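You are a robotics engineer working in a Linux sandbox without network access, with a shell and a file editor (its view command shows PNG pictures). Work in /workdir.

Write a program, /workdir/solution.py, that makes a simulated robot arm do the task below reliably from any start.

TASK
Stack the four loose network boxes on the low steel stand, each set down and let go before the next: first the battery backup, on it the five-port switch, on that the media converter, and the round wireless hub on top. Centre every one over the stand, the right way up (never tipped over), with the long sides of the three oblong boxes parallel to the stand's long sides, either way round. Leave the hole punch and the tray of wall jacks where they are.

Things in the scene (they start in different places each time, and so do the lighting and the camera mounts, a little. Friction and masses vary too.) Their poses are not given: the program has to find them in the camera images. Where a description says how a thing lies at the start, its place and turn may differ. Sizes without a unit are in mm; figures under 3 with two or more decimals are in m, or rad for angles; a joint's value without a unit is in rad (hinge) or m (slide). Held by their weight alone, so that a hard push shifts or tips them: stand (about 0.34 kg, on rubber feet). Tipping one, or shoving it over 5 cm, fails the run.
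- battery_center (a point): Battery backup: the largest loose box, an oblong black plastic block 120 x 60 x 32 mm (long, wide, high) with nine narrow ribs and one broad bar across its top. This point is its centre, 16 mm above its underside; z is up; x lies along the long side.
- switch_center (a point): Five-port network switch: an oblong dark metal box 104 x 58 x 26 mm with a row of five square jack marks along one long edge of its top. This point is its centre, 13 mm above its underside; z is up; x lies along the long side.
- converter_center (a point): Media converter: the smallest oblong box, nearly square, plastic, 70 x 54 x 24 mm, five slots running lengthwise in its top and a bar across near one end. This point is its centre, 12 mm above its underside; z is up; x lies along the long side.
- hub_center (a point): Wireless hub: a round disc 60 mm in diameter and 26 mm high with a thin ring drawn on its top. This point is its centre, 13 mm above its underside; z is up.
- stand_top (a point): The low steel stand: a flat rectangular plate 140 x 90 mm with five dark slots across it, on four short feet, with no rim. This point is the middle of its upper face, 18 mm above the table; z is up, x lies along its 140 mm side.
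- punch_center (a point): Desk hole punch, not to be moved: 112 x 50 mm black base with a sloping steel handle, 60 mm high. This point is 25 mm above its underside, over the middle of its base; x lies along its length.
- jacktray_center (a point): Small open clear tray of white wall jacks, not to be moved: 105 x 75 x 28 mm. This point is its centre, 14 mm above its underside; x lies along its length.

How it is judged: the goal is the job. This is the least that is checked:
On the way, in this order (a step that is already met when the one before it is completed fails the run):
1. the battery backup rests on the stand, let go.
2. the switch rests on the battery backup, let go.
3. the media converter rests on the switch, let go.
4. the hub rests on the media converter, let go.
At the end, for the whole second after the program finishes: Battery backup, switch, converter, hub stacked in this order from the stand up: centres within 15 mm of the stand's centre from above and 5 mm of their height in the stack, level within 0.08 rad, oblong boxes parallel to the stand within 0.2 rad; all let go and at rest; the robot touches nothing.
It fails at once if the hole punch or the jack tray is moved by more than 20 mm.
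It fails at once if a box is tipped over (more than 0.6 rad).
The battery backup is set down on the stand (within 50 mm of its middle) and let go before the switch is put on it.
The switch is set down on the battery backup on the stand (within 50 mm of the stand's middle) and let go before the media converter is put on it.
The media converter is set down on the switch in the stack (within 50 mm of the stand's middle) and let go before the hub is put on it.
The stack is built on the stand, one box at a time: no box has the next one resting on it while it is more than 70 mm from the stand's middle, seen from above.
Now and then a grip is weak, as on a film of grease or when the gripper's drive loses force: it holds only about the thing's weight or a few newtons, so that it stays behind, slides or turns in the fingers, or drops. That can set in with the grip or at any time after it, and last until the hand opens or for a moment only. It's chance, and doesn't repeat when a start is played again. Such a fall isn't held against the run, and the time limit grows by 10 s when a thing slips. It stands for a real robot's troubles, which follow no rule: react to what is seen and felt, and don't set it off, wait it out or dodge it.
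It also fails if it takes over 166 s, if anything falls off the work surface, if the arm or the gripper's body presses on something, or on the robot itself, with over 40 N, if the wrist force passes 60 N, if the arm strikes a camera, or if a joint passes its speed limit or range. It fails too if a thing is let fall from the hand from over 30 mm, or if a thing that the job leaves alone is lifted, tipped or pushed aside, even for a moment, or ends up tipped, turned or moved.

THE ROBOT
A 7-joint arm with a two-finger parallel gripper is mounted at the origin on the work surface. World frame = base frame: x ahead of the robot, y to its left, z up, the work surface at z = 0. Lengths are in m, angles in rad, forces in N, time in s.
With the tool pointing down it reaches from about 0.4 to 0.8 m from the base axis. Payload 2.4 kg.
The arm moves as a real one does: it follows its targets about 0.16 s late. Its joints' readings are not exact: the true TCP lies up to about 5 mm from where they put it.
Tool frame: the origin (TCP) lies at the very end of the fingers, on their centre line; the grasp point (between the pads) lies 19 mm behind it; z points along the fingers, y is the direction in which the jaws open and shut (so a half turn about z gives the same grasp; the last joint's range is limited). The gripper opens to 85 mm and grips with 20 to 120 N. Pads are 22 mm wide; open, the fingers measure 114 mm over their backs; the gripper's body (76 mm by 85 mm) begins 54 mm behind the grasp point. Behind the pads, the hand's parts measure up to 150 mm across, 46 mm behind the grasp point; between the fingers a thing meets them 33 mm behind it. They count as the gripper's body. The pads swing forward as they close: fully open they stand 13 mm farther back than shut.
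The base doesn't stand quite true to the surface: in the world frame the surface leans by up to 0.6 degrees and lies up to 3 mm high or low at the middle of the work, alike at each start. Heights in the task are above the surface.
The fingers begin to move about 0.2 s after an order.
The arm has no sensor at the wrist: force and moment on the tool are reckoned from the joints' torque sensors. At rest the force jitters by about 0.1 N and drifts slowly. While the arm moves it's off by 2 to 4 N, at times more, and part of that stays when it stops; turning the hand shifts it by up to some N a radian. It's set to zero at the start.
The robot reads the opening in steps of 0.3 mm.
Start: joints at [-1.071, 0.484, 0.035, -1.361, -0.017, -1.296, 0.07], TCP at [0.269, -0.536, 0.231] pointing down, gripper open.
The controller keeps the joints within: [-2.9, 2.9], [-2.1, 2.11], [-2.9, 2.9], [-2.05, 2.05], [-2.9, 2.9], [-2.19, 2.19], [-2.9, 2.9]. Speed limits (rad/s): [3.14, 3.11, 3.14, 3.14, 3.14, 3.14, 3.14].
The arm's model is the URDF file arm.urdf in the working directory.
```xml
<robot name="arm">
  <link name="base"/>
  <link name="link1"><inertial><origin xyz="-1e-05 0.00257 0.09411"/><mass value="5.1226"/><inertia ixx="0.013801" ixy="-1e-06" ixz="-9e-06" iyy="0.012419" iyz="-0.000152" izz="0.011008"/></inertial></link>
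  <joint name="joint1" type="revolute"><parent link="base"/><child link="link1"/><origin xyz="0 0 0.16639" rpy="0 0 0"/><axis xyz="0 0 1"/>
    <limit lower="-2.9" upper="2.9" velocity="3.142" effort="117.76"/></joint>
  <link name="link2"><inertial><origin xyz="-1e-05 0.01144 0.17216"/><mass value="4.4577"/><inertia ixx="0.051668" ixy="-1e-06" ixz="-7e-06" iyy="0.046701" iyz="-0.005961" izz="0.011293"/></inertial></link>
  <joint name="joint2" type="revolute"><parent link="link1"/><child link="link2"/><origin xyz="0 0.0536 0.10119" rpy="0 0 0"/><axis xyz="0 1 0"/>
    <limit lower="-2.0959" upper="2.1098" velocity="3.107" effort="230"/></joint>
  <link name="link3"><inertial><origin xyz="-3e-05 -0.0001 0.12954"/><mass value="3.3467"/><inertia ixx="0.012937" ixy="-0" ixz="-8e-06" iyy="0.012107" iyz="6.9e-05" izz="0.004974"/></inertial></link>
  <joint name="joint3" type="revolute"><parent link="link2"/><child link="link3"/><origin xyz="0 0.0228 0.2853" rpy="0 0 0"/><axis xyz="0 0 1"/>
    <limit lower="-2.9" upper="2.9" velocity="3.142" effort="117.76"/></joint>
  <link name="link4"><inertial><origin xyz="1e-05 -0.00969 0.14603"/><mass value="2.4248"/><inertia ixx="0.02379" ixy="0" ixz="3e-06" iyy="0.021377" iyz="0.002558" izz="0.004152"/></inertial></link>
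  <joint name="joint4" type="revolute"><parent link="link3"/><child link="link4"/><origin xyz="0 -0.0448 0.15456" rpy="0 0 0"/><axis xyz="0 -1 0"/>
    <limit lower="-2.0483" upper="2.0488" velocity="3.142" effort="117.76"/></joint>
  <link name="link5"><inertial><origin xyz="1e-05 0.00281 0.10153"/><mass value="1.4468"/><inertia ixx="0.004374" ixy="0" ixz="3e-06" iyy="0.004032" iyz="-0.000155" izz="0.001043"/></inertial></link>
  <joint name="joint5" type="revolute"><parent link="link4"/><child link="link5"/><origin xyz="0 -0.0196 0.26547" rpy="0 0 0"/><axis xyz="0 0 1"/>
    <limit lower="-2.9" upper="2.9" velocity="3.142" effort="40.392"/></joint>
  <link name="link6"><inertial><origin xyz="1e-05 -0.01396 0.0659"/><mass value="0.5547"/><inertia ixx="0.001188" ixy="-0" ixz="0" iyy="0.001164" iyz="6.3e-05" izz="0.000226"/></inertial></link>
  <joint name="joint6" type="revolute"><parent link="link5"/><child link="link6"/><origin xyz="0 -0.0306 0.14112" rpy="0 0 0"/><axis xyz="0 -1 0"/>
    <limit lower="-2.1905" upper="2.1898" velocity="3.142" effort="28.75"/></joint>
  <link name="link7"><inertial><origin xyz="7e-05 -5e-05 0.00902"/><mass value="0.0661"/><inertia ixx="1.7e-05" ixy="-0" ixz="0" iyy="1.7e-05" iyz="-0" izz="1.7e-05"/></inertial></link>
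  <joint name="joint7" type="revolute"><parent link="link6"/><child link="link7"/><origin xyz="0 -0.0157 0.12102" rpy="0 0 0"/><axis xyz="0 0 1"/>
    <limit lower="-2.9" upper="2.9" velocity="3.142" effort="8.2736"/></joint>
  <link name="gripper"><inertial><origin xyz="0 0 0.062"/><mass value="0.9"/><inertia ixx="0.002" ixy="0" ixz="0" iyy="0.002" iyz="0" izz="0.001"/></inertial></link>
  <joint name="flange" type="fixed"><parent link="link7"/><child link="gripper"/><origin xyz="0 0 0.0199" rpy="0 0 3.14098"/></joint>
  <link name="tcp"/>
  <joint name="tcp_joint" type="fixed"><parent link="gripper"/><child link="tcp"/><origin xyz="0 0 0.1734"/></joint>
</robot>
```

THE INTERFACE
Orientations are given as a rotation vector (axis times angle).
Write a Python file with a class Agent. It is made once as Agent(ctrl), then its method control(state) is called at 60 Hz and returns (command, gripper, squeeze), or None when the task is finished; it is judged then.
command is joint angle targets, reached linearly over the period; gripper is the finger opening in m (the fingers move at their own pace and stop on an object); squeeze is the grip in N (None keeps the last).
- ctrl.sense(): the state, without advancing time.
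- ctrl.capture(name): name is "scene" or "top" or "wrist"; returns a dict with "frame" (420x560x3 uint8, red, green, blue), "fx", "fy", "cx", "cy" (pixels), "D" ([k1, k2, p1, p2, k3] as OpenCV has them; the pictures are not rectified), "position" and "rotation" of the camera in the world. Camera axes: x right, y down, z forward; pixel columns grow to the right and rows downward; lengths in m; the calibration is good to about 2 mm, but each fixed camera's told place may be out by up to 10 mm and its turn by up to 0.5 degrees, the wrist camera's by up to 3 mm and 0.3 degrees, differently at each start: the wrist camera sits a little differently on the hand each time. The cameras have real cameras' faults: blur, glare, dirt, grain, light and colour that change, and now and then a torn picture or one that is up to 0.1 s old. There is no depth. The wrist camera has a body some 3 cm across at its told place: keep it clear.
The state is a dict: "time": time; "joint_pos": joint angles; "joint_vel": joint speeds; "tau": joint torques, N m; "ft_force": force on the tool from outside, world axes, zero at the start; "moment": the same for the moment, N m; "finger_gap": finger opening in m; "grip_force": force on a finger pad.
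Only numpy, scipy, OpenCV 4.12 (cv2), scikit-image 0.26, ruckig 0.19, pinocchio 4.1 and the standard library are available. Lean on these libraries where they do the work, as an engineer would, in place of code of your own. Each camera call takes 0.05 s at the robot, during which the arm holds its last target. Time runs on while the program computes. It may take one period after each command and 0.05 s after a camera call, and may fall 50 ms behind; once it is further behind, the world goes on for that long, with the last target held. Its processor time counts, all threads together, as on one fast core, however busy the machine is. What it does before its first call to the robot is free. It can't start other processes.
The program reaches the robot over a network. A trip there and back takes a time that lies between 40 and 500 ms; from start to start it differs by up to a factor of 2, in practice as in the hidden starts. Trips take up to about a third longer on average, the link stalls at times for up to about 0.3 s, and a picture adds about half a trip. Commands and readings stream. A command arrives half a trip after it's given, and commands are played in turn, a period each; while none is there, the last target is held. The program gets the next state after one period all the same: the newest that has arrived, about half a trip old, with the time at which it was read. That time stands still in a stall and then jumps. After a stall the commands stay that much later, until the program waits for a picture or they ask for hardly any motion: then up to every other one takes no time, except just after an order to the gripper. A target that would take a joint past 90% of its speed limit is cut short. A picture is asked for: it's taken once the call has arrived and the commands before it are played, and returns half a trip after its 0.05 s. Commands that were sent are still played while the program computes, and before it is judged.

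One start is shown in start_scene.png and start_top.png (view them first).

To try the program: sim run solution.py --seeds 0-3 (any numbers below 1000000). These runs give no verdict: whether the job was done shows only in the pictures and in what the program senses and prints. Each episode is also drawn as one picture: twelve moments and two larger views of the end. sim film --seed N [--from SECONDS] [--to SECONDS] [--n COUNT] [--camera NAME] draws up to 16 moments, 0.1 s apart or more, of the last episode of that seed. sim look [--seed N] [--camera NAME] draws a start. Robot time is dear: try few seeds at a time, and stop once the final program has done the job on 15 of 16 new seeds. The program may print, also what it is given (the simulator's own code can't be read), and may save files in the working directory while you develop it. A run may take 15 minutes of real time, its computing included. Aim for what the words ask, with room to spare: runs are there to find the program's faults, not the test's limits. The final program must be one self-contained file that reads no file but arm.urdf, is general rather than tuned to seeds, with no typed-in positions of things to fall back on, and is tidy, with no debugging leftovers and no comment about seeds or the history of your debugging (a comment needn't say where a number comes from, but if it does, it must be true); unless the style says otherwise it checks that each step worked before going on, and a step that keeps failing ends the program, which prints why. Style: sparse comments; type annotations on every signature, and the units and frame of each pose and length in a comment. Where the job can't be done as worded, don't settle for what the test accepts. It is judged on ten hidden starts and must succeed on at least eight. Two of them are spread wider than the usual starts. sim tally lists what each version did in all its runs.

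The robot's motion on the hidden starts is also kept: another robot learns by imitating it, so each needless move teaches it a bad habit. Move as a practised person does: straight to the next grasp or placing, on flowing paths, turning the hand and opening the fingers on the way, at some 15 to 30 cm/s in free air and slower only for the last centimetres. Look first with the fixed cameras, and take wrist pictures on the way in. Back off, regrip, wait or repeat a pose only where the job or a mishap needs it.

View /workdir/start_scene.png

View /workdir/start_top.png

```bash
cd /workdir; ls -la; sim --help; sim run --help; sim look --help; sim film --help; nproc; python -V
```

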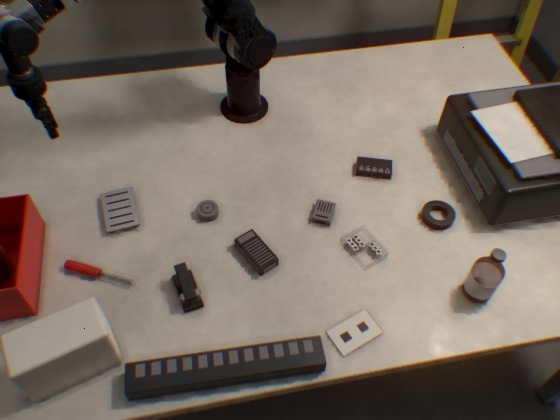

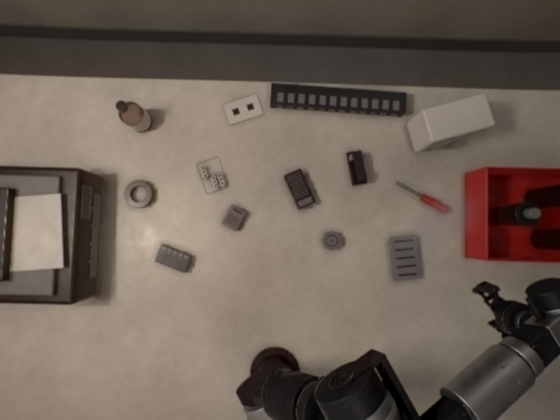

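```text
total 512
drwxr-xr-x  3 agent agent   4096 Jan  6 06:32 .
drwxr-xr-x 23 root  root    4096 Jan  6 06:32 ..
-rw-r--r--  1 agent agent   3470 Jan  1  1970 arm.urdf
drwxr-xr-x  2 agent agent   4096 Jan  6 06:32 pics
-rw-r--r--  1 agent agent 284826 Jan  1  1970 start_scene.png
-rw-r--r--  1 agent agent 219563 Jan  1  1970 start_top.png
usage: sim [-h] {run,look,film,tally} ...

positional arguments:
  {run,look,film,tally}

options:
  -h, --help            show this help message and exit
usage: sim run [-h] [--seeds SEEDS] [--film] program

positional arguments:
  program

options:
  -h, --help     show this help message and exit
  --seeds SEEDS
  --film
usage: sim look [-h] [--seed SEED] [--camera CAMERA]

options:
  -h, --help       show this help message and exit
  --seed SEED
  --camera CAMERA
usage: sim film [-h] [--seed SEED] [--from START] [--to STOP] [--n N]
                [--camera CAMERA]

options:
  -h, --help       show this help message and exit
  --seed SEED
  --from START
  --to STOP
  --n N
  --camera CAMERA
4
Python 3.13.15
```

```bash
cd /workdir; for s in 1 2 3; do for c in top scene; do sim look --seed $s --camera $c; done; done; sim look --seed 1 --camera wrist; ls -la pics; sim tally; python -c "import cv2,pinocchio,ruckig,matplotlib"
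```

```text
picture: /workdir/pics/look_1.png
picture: /workdir/pics/look_2.png
picture: /workdir/pics/look_3.png
picture: /workdir/pics/look_4.png
picture: /workdir/pics/look_5.png
picture: /workdir/pics/look_6.png
picture: /workdir/pics/look_7.png
total 1652
drwxr-xr-x 2 agent agent   4096 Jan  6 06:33 .
drwxr-xr-x 3 agent agent   4096 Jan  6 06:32 ..
-rw-r--r-- 1 agent agent 225346 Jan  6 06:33 look_1.png
-rw-r--r-- 1 agent agent 241161 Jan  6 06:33 look_2.png
-rw-r--r-- 1 agent agent 255504 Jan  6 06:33 look_3.png
-rw-r--r-- 1 agent agent 230671 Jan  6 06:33 look_4.png
-rw-r--r-- 1 agent agent 225997 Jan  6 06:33 look_5.png
-rw-r--r-- 1 agent agent 233726 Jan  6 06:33 look_6.png
-rw-r--r-- 1 agent agent 251289 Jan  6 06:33 look_7.png
no runs yet
Traceback (most recent call last):
  File "<string>", line 1, in <module>
    import cv2,pinocchio,ruckig,matplotlib
ModuleNotFoundError: No module named 'matplotlib'
```

```bash
cd /workdir; python -c "
import cv2,numpy as np
I=[cv2.imread(f'pics/look_{i}.png') for i in range(1,8)]
print([i.shape for i in I])
cv2.imwrite('m.png',np.vstack([np.hstack(I[0:2]),np.hstack(I[2:4]),np.hstack(I[4:6])]))
"
```

View /workdir/m.png

View /workdir/pics/look_7.png

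```text
[(420, 560, 3), (420, 560, 3), (420, 560, 3), (420, 560, 3), (420, 560, 3), (420, 560, 3), (420, 560, 3)]
```

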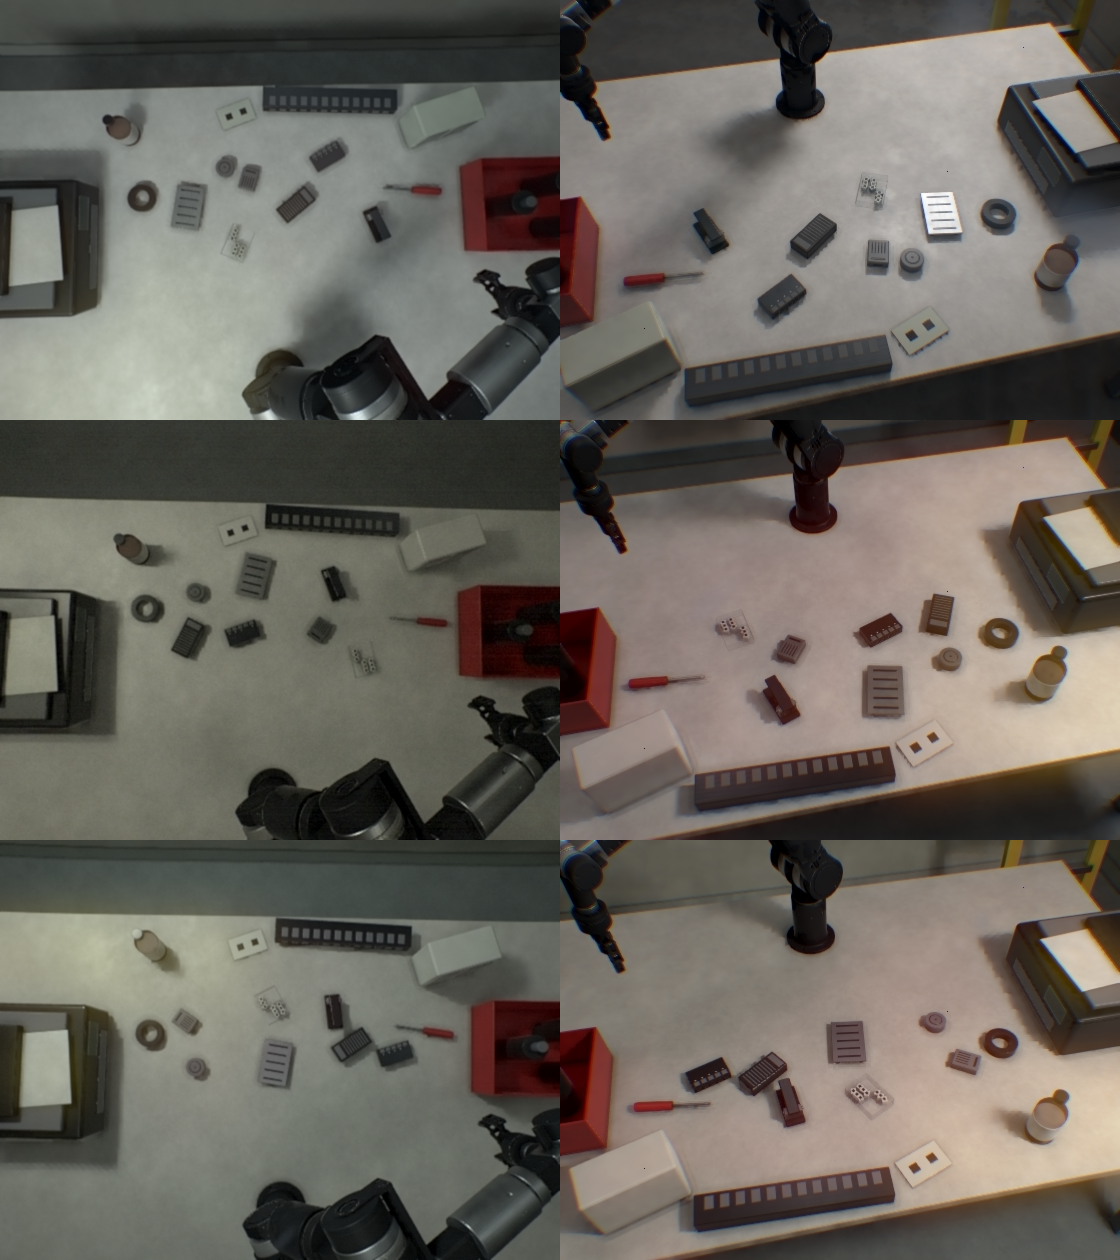

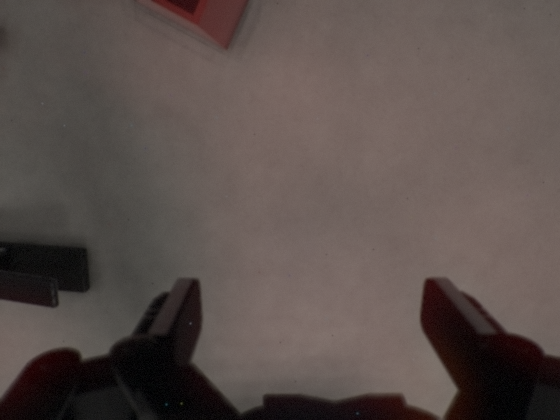

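```bash
cd /workdir; mkdir -p data; cat > grab.py <<'E'
import pickle,time,os,numpy as np
class Agent:
    def __init__(s,ctrl):
        s.c=ctrl; st=ctrl.sense(); d={'state':st,'caps':[]}
        for n in ['top','scene','top','scene','wrist']:
            t=ctrl.sense()['time']; c=ctrl.capture(n); d['caps'].append((n,c)); print(n,round(t,3),round(ctrl.sense()['time'],3),end='; ')
        k=len(os.listdir('/workdir/data'))
        pickle.dump(d,open(f'/workdir/data/g{k:03d}.pkl','wb'))
        print(k)
        if k==0:
            print(st)
            for n,c in d['caps']: print(n,{a:b for a,b in c.items() if a!='frame'})
    def control(s,st): return None
E
time sim run grab.py --seeds 0; ls data
```

```text
seed 0: ran (2.58 s)
  peaks (forces smoothed over 0.04 s; joint_speed as a share of its limit): {'wrist_N': 0.02, 'joint_speed': 0.0}
  printed:
    top 0.0 0.175; scene 0.175 0.45; top 0.45 0.692; scene 0.692 0.95; wrist 0.95 1.217; 0
    {'time': 0.0, 'joint_pos': array([-1.0712984 ,  0.48451798,  0.03537373, -1.361863  , -0.01701009,
           -1.29650193,  0.07010338]), 'joint_vel': array([-0.00371132, -0.00179895, -0.00312773, -0.00014216,  0.0018803 ,
            0.00539645,  0.00062996]), 'tau': array([-6.33239581e-02, -3.94503529e+01, -1.57416852e+00,  1.42135766e+01,
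           -6.22370171e-01, -1.23231185e-02,  1.15714298e-02]), 'ft_force': array([0., 0., 0.]), 'moment': array([-0.00324441, -0.00209861, -0.00488011]), 'grip_force': 0.0, 'finger_gap': 0.085365}
    top {'fx': 372.89000000000004, 'fy': 372.89000000000004, 'cx': 279.5, 'cy': 209.5, 'D': array([-0.05,  0.06,  0.  ,  0.  ,  0.  ]), 'position': array([ 0.44065731, -0.00673818,  1.19363796]), 'rotation': array([-2.17611592,  2.19800934, -0.08641485])}
    scene {'fx': 530.5124999999999, 'fy': 530.5124999999999, 'cx': 276.875, 'cy': 214.3125, 'D': array([0.0227, 0.    , 0.    , 0.    , 0.    ]), 'position': array([ 1.3318006 , -0.1581855 ,  1.18326847]), 'rotation': array([-1.99622753, -1.65349335,  0.54432937])}
    top {'fx': 372.89000000000004, 'fy': 372.89000000000004, 'cx': 279.5, 'cy': 209.5, 'D': array([-0.05,  0.06,  0.  ,  0.  ,  0.  ]), 'position': array([ 0.44065731, -0.00673818,  1.19363796]), 'rotation': array([-2.17611592,  2.19800934, -0.08641485])}
    scene {'fx': 530.5124999999999, 'fy': 530.5124999999999, 'cx': 276.875, 'cy': 214.3125, 'D': array([0.0227, 0.    , 0.    , 0.    , 0.    ]), 'position': array([ 1.3318006 , -0.1581855 ,  1.18326847]), 'rotation': array([-1.99622753, -1.65349335,  0.54432937])}
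    wrist {'fx': 378.34999999999997, 'fy': 378.175, 'cx': 280.375, 'cy': 209.85, 'D': array([-0.028 ,  0.0185,  0.    ,  0.    ,  0.    ]), 'position': array([ 0.31383406, -0.59592363,  0.37363062]), 'rotation': array([ 0.70055976, -2.96027445, -0.44120802])}
1 run
g000.pkl

real	0m20.868s
user	0m0.071s
sys	0m0.016s
```

```bash
cd /workdir; time sim run grab.py --seeds 1-19 | grep -v -e peaks -e printed; ls data
```

```text
seed 1: ran (2.24 s)
    top 0.0 0.142; scene 0.142 0.3; top 0.3 0.517; scene 0.517 0.708; wrist 0.708 0.892; 2
seed 2: ran (2.64 s)
    top 0.0 0.242; scene 0.242 0.5; top 0.5 0.742; scene 0.742 1.017; wrist 1.017 1.267; 3
seed 3: ran (2.14 s)
    top 0.0 0.133; scene 0.133 0.292; top 0.292 0.475; scene 0.475 0.633; wrist 0.633 0.8; 1
seed 4: ran (2.68 s)
    top 0.0 0.217; scene 0.217 0.533; top 0.533 0.792; scene 0.792 1.05; wrist 1.05 1.275; 4
seed 5: ran (2.37 s)
    top 0.0 0.117; scene 0.117 0.483; top 0.483 0.658; scene 0.658 0.833; wrist 0.833 1.017; 5
seed 6: ran (2.3 s)
    top 0.0 0.142; scene 0.142 0.375; top 0.375 0.575; scene 0.575 0.775; wrist 0.775 0.95; 6
seed 7: ran (2.48 s)
    top 0.0 0.2; scene 0.2 0.425; top 0.425 0.65; scene 0.65 0.867; wrist 0.867 1.117; 7
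seed 8: ran (2.38 s)
    top 0.0 0.175; scene 0.175 0.383; top 0.383 0.617; scene 0.617 0.817; wrist 0.817 1.025; 8
seed 9: ran (2.27 s)
    top 0.0 0.15; scene 0.15 0.342; top 0.342 0.525; scene 0.525 0.725; wrist 0.725 0.925; 9
seed 10: ran (2.2 s)
    top 0.0 0.133; scene 0.133 0.308; top 0.308 0.517; scene 0.517 0.675; wrist 0.675 0.858; 10
seed 11: ran (2.73 s)
    top 0.0 0.208; scene 0.208 0.542; top 0.542 0.8; scene 0.8 1.033; wrist 1.033 1.367; 11
seed 12: ran (2.68 s)
    top 0.0 0.183; scene 0.183 0.508; top 0.508 0.775; scene 0.775 1.05; wrist 1.05 1.3; 12
seed 13: ran (2.6 s)
    top 0.0 0.192; scene 0.192 0.417; top 0.417 0.692; scene 0.692 0.95; wrist 0.95 1.242; 13
seed 14: ran (2.19 s)
    top 0.0 0.133; scene 0.133 0.333; top 0.333 0.517; scene 0.517 0.675; wrist 0.675 0.842; 14
seed 15: ran (2.38 s)
    top 0.0 0.167; scene 0.167 0.375; top 0.375 0.6; scene 0.6 0.817; wrist 0.817 1.033; 15
seed 16: ran (2.32 s)
    top 0.0 0.175; scene 0.175 0.35; top 0.35 0.558; scene 0.558 0.758; wrist 0.758 0.95; 16
seed 17: ran (2.46 s)
    top 0.0 0.158; scene 0.158 0.383; top 0.383 0.625; scene 0.625 0.858; wrist 0.858 1.108; 18
seed 18: ran (2.47 s)
    top 0.0 0.192; scene 0.192 0.408; top 0.408 0.658; scene 0.658 0.892; wrist 0.892 1.1; 17
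seed 19: ran (2.33 s)
    top 0.0 0.267; scene 0.267 0.442; top 0.442 0.608; scene 0.608 0.783; wrist 0.783 0.992; 19
19 run
g000.pkl
g001.pkl
g002.pkl
g003.pkl
g004.pkl
g005.pkl
g006.pkl
g007.pkl
g008.pkl
g009.pkl
g010.pkl
g011.pkl
g012.pkl
g013.pkl
g014.pkl
g015.pkl
g016.pkl
g017.pkl
g018.pkl
g019.pkl

real	1m20.492s
user	0m0.054s
sys	0m0.012s
```

```bash
cd /workdir; cat > util.py <<'E'
import pickle,cv2,numpy as np
from scipy.spatial.transform import Rotation as Rot
def load(k): return pickle.load(open(f'/workdir/data/g{k:03d}.pkl','rb'))
def proj(c,P):
    R=Rot.from_rotvec(c['rotation']).as_matrix(); p=(P-c['position'])@R
    x=p[...,0]/p[...,2]; y=p[...,1]/p[...,2]; r=x*x+y*y; k=1+c['D'][0]*r+c['D'][1]*r*r
    return np.stack([c['fx']*x*k+c['cx'],c['fy']*y*k+c['cy']],-1)
def ortho(c,z,xr=(0.25,0.9),yr=(-0.55,0.55),res=0.001):
    X,Y=np.meshgrid(np.arange(xr[1],xr[0],-res),np.arange(yr[1],yr[0],-res),indexing='ij')
    uv=proj(c,np.stack([X,Y,X*0+z],-1)).astype(np.float32)
    return cv2.remap(c['frame'],uv[...,0],uv[...,1],cv2.INTER_CUBIC)[...,::-1]
E
python -c "
from util import *
for j in range(2):
  rows=[]
  for k in range(j*4,j*4+4):
    d=load(k); rows.append(np.hstack([ortho(d['caps'][i][1],0.025,res=0.00125,xr=(0.3,0.85)) for i in (0,1)]))
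  cv2.imwrite(f'm{j}.png',np.vstack(rows))
"
```

View /workdir/m0.png

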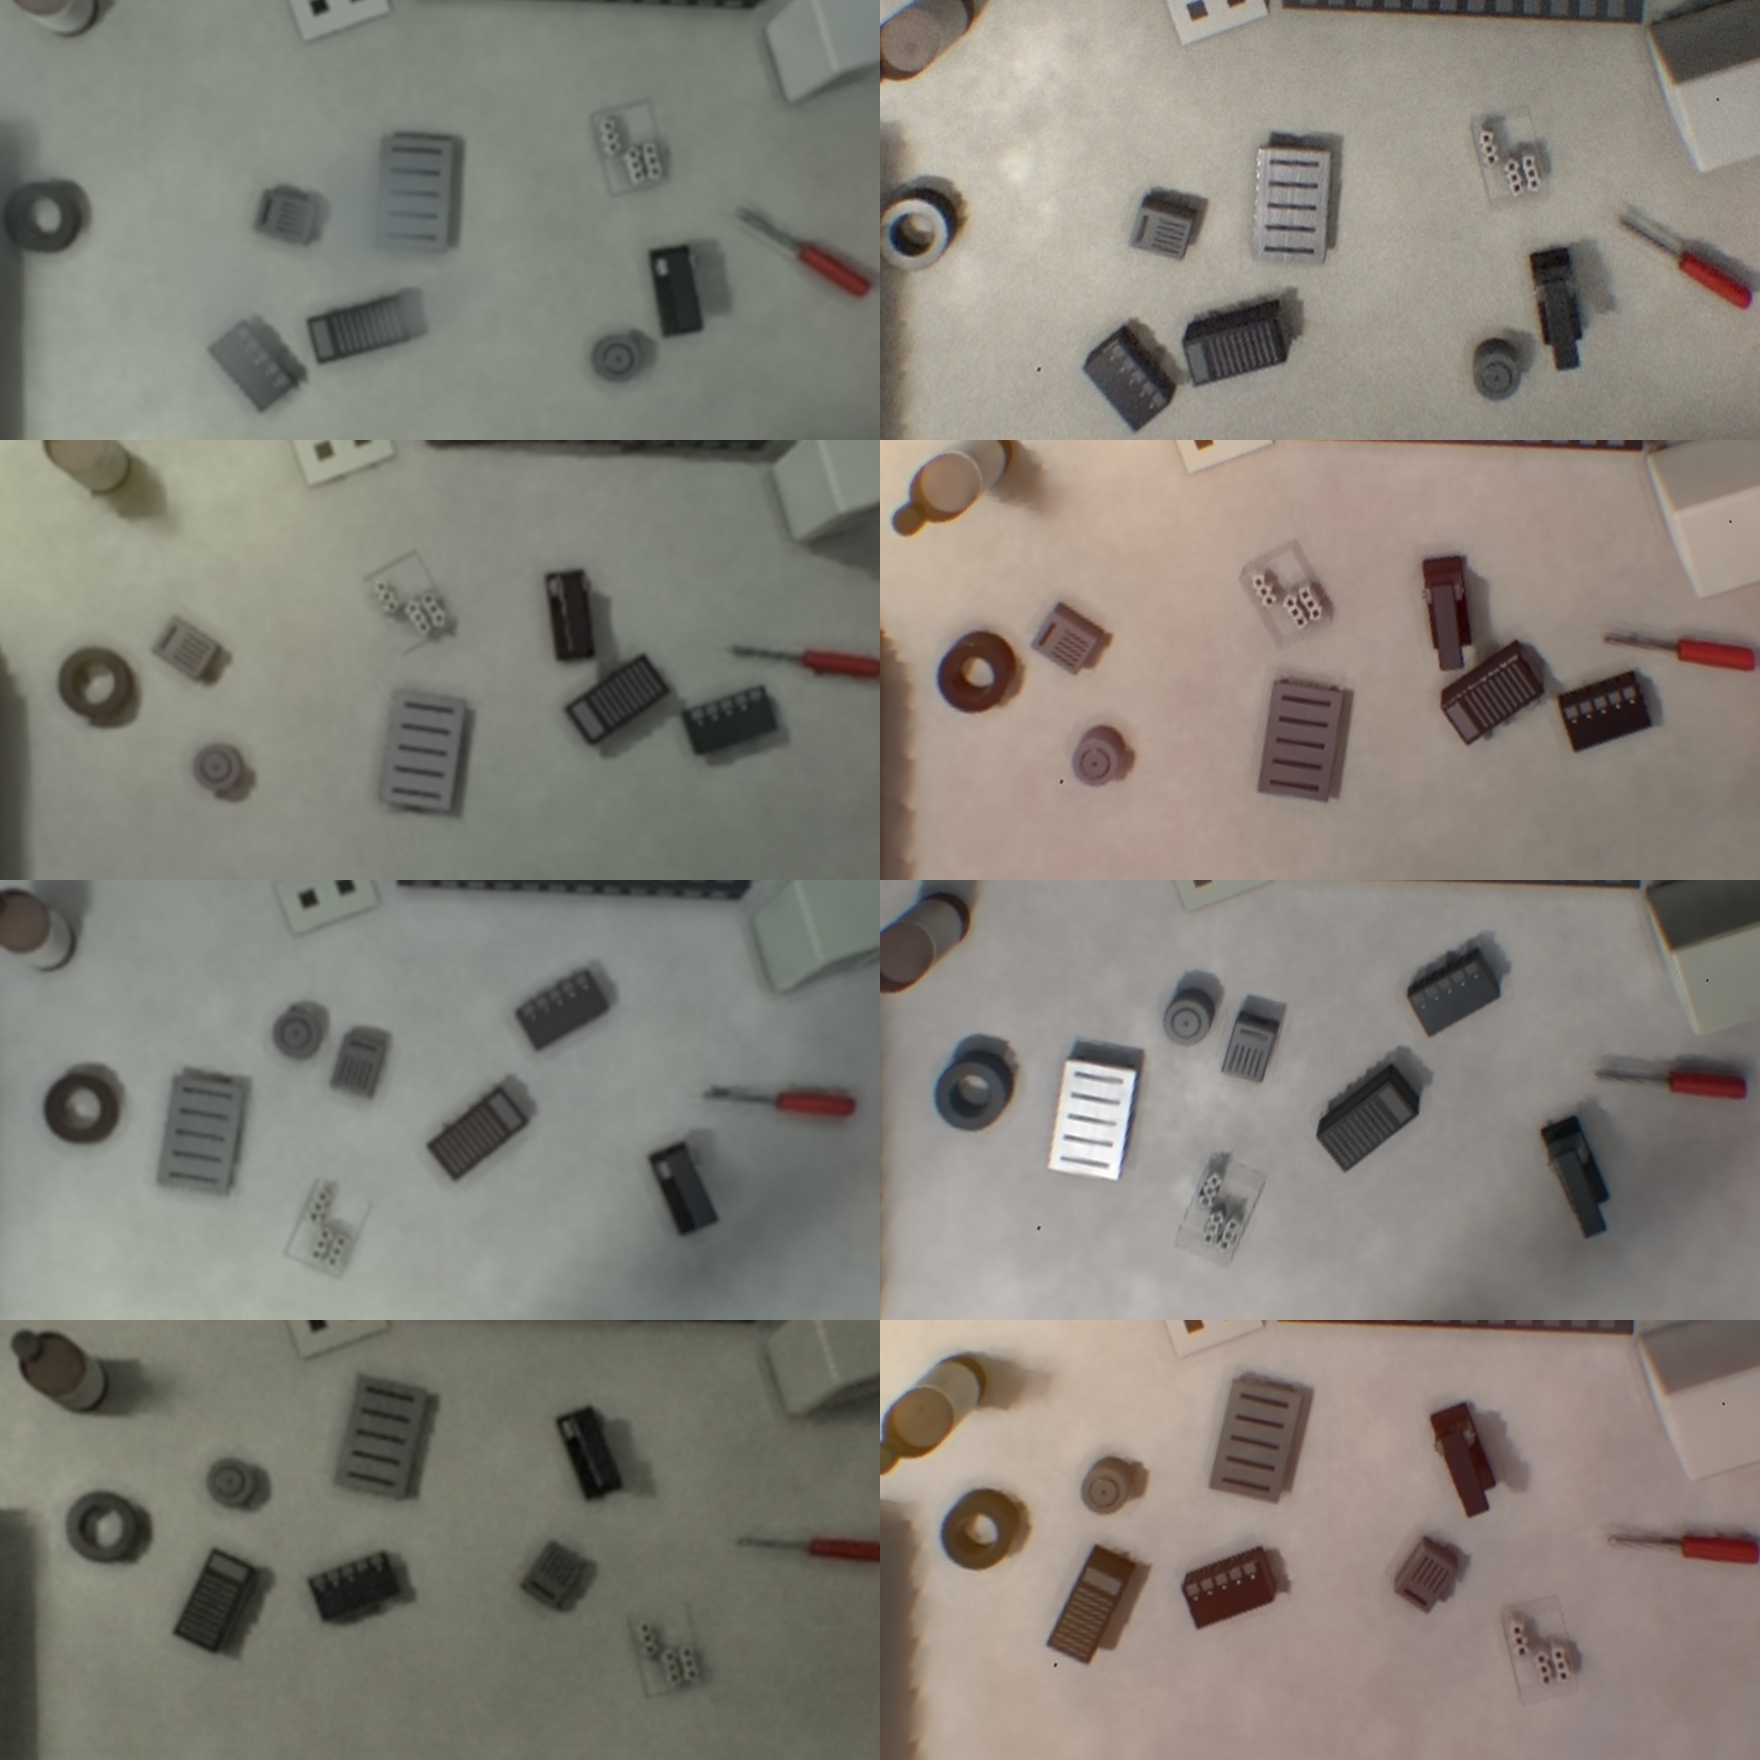

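```bash
cd /workdir; cat > k.py <<'E'
from util import *
import pinocchio as pin
np.set_printoptions(precision=4,suppress=True,linewidth=150)
m=pin.buildModelFromUrdf('arm.urdf'); D=m.createData(); f=m.getFrameId('tcp')
for k in range(20):
    d=load(k); q=d['state']['joint_pos']; pin.framesForwardKinematics(m,D,q); T=D.oMf[f]
    c=d['caps'][4][1]
    if k==0: print(T)
    print(T.translation,T.rotation.T@(c['position']-T.translation), Rot.from_matrix(T.rotation.T@Rot.from_rotvec(c['rotation']).as_matrix()).as_rotvec(), d['caps'][0][1]['position'], c['fx'])
from scipy.optimize import least_squares
for r in (0.40,0.42,0.44,0.46,0.5,0.7,0.8):
  for q3 in (-0.6,-0.3,0,0.3,0.6):
    def e(x):
        q=np.insert(x,2,q3); pin.framesForwardKinematics(m,D,q); T=D.oMf[f]
        return np.r_[T.translation-[r,0,0.003],pin.log3(T.rotation@np.diag([-1,1,-1.]).T if 0 else T.rotation@np.diag([1,-1,-1.]))]
    s=least_squares(e,[0,.5,-1.5,0,-1.1,0]); print(r,q3,s.x,round(s.cost,6))
E
python k.py
python -c "
from util import *
for j in range(2):
  rows=[]
  for k in range(4+j*8,4+j*8+8):
    d=load(k); rows.append(np.hstack([ortho(d['caps'][i][1],0.025,res=0.002,xr=(0.3,0.85),yr=(-.48,.48)) for i in (0,1)]))
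  cv2.imwrite(f'm{j}.png',np.hstack([np.vstack(rows[:4]),np.vstack(rows[4:])]))
"
```

View /workdir/m0.png

View /workdir/m1.png

```text
  R =
    0.449259    -0.893401  -0.00041755
   -0.893401     -0.44926  0.000908099
-0.000998885 -3.49325e-05           -1
  p =  0.269361 -0.535702  0.230905

[ 0.2694 -0.5357  0.2309] [ 0.0736 -0.0127 -0.1428] [-0.2312 -0.2317  1.5596] [ 0.4407 -0.0067  1.1936] 378.34999999999997
[ 0.2694 -0.5357  0.2309] [ 0.0736 -0.0127 -0.1428] [-0.2312 -0.2317  1.5596] [0.4456 0.0039 1.2213] 378.34999999999997
[ 0.2694 -0.5357  0.2309] [ 0.0736 -0.0127 -0.1428] [-0.2312 -0.2317  1.5596] [0.4181 0.0054 1.2114] 378.34999999999997
[ 0.2694 -0.5357  0.2309] [ 0.0736 -0.0127 -0.1428] [-0.2312 -0.2317  1.5596] [0.433  0.0205 1.2212] 378.34999999999997
[ 0.2694 -0.5357  0.2309] [ 0.0736 -0.0127 -0.1428] [-0.2312 -0.2317  1.5596] [ 0.42   -0.0083  1.2131] 378.34999999999997
[ 0.2694 -0.5357  0.2309] [ 0.0736 -0.0127 -0.1428] [-0.2312 -0.2317  1.5596] [0.4302 0.0159 1.2019] 378.34999999999997
[ 0.2694 -0.5357  0.2309] [ 0.0736 -0.0127 -0.1428] [-0.2312 -0.2317  1.5596] [ 0.4556 -0.0091  1.2074] 378.34999999999997
[ 0.2694 -0.5357  0.2309] [ 0.0736 -0.0127 -0.1428] [-0.2312 -0.2317  1.5596] [ 0.414  -0.0062  1.1964] 378.34999999999997
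[ 0.2694 -0.5357  0.2309] [ 0.0736 -0.0127 -0.1428] [-0.2312 -0.2317  1.5595] [0.4521 0.0107 1.2107] 378.34999999999997
[ 0.2694 -0.5357  0.2309] [ 0.0736 -0.0127 -0.1428] [-0.2312 -0.2317  1.5596] [0.4331 0.0057 1.2181] 378.34999999999997
[ 0.2694 -0.5357  0.2309] [ 0.0736 -0.0127 -0.1428] [-0.2312 -0.2317  1.5596] [ 0.4572 -0.008   1.2227] 378.34999999999997
[ 0.2694 -0.5357  0.2309] [ 0.0736 -0.0127 -0.1428] [-0.2312 -0.2317  1.5596] [ 0.4249 -0.0041  1.2236] 378.34999999999997
[ 0.2694 -0.5357  0.2309] [ 0.0736 -0.0127 -0.1428] [-0.2312 -0.2317  1.5595] [0.4377 0.0112 1.2049] 378.34999999999997
[ 0.2694 -0.5357  0.2309] [ 0.0736 -0.0127 -0.1428] [-0.2312 -0.2317  1.5596] [0.4544 0.0027 1.2215] 378.34999999999997
[ 0.2694 -0.5357  0.2309] [ 0.0736 -0.0127 -0.1428] [-0.2312 -0.2317  1.5595] [0.4508 0.0072 1.2111] 378.34999999999997
[ 0.2694 -0.5357  0.2309] [ 0.0736 -0.0127 -0.1428] [-0.2312 -0.2317  1.5595] [0.4298 0.0076 1.2197] 378.34999999999997
[ 0.2694 -0.5357  0.2309] [ 0.0736 -0.0127 -0.1428] [-0.2312 -0.2317  1.5596] [ 0.4281 -0.0186  1.2159] 378.34999999999997
[ 0.2694 -0.5357  0.2309] [ 0.0736 -0.0127 -0.1428] [-0.2312 -0.2317  1.5596] [ 0.442  -0.0136  1.2127] 378.34999999999997
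[ 0.2694 -0.5357  0.2309] [ 0.0736 -0.0127 -0.1428] [-0.2312 -0.2317  1.5596] [0.4559 0.0173 1.2025] 378.34999999999997
[ 0.2694 -0.5357  0.2309] [ 0.0736 -0.0127 -0.1428] [-0.2312 -0.2317  1.5595] [ 0.4558 -0.0013  1.2104] 378.34999999999997
0.4 -0.6 [ 0.5559  0.6584 -1.9994  0.5959 -0.6631 -0.4302] 0.0
0.4 -0.3 [ 0.334   0.5249 -2.0751  0.2743 -0.5785 -0.1584] 0.0
0.4 0 [ 0.0859  0.4418 -2.1557  0.     -0.5441  0.0865] 0.0
0.4 0.3 [-0.1716  0.3954 -2.2338 -0.2235 -0.5394  0.2996] 0.0
0.4 0.6 [-0.4268  0.3798 -2.3046 -0.4077 -0.5563  0.4913] 0.0
0.42 -0.6 [ 0.5419  0.6877 -1.9455  0.597  -0.6914 -0.4261] 0.0
0.42 -0.3 [ 0.3253  0.5538 -2.0208  0.2767 -0.6052 -0.1608] 0.0
0.42 0 [ 0.0818  0.4702 -2.1017  0.     -0.5697  0.0824] 0.0
0.42 0.3 [-0.1725  0.4244 -2.1804 -0.229  -0.5656  0.2972] 0.0
0.42 0.6 [-0.4257  0.4113 -2.252  -0.4209 -0.5853  0.4922] 0.0
0.44 -0.6 [ 0.5279  0.717  -1.8907  0.5978 -0.7199 -0.4207] 0.0
0.44 -0.3 [ 0.3169  0.5829 -1.9657  0.2788 -0.6324 -0.1622] 0.0
0.44 0 [ 0.078   0.4989 -2.0468  0.     -0.5959  0.0786] 0.0
0.44 0.3 [-0.1727  0.4536 -2.126  -0.234  -0.5924  0.2943] 0.0
0.44 0.6 [-0.4235  0.4428 -2.1984 -0.4328 -0.6149  0.4916] 0.0
0.46 -0.6 [ 0.5138  0.7463 -1.835   0.5983 -0.7486 -0.4142] 0.0
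0.46 -0.3 [ 0.3085  0.6122 -1.9097  0.2806 -0.6602 -0.1626] 0.0
0.46 0 [ 0.0746  0.5279 -1.9909  0.     -0.6228  0.0752] 0.0
0.46 0.3 [-0.1724  0.4831 -2.0707 -0.2386 -0.6199  0.291 ] 0.0
0.46 0.6 [-0.4204  0.4745 -2.1438 -0.4435 -0.645   0.4898] 0.0
0.5 -0.6 [ 0.485   0.8052 -1.7206  0.599  -0.8068 -0.3982] 0.0
0.5 -0.3 [ 0.2919  0.6718 -1.7946  0.2836 -0.7174 -0.1612] 0.0
0.5 0 [ 0.0687  0.5869 -1.876   0.     -0.6786  0.0693] 0.0
0.5 0.3 [-0.1699  0.543  -1.9568 -0.2464 -0.6766  0.2832] 0.0
0.5 0.6 [-0.4113  0.5384 -2.0312 -0.4622 -0.7066  0.4826] 0.0
0.7 -0.6 [ 0.3105  1.1251 -1.041   0.5977 -1.1321 -0.2572] 0.0
0.7 -0.3 [ 0.1968  1.0125 -1.1104  0.2917 -1.0581 -0.1113] 0.0
0.7 0 [ 0.049   0.9308 -1.1913  0.     -1.0195  0.0496] 0.0
0.7 0.3 [-0.1234  0.8867 -1.2763 -0.2725 -1.018   0.2159] 0.0
0.7 0.6 [-0.3074  0.8871 -1.3576 -0.5267 -1.0568  0.3796] 0.0
0.8 -0.6 [ 0.1699  1.3457 -0.5203  0.5974 -1.363  -0.1205] 0.0
0.8 -0.3 [ 0.1213  1.2644 -0.5819  0.2952 -1.3196 -0.0466] 0.0
0.8 0 [ 0.0429  1.192  -0.6603 -0.     -1.2893  0.0435] 0.0
0.8 0.3 [-0.0644  1.1407 -0.7494 -0.2841 -1.2805  0.1479] 0.0
0.8 0.6 [-0.1918  1.1234 -0.8396 -0.5562 -1.3026  0.2599] 0.0
```

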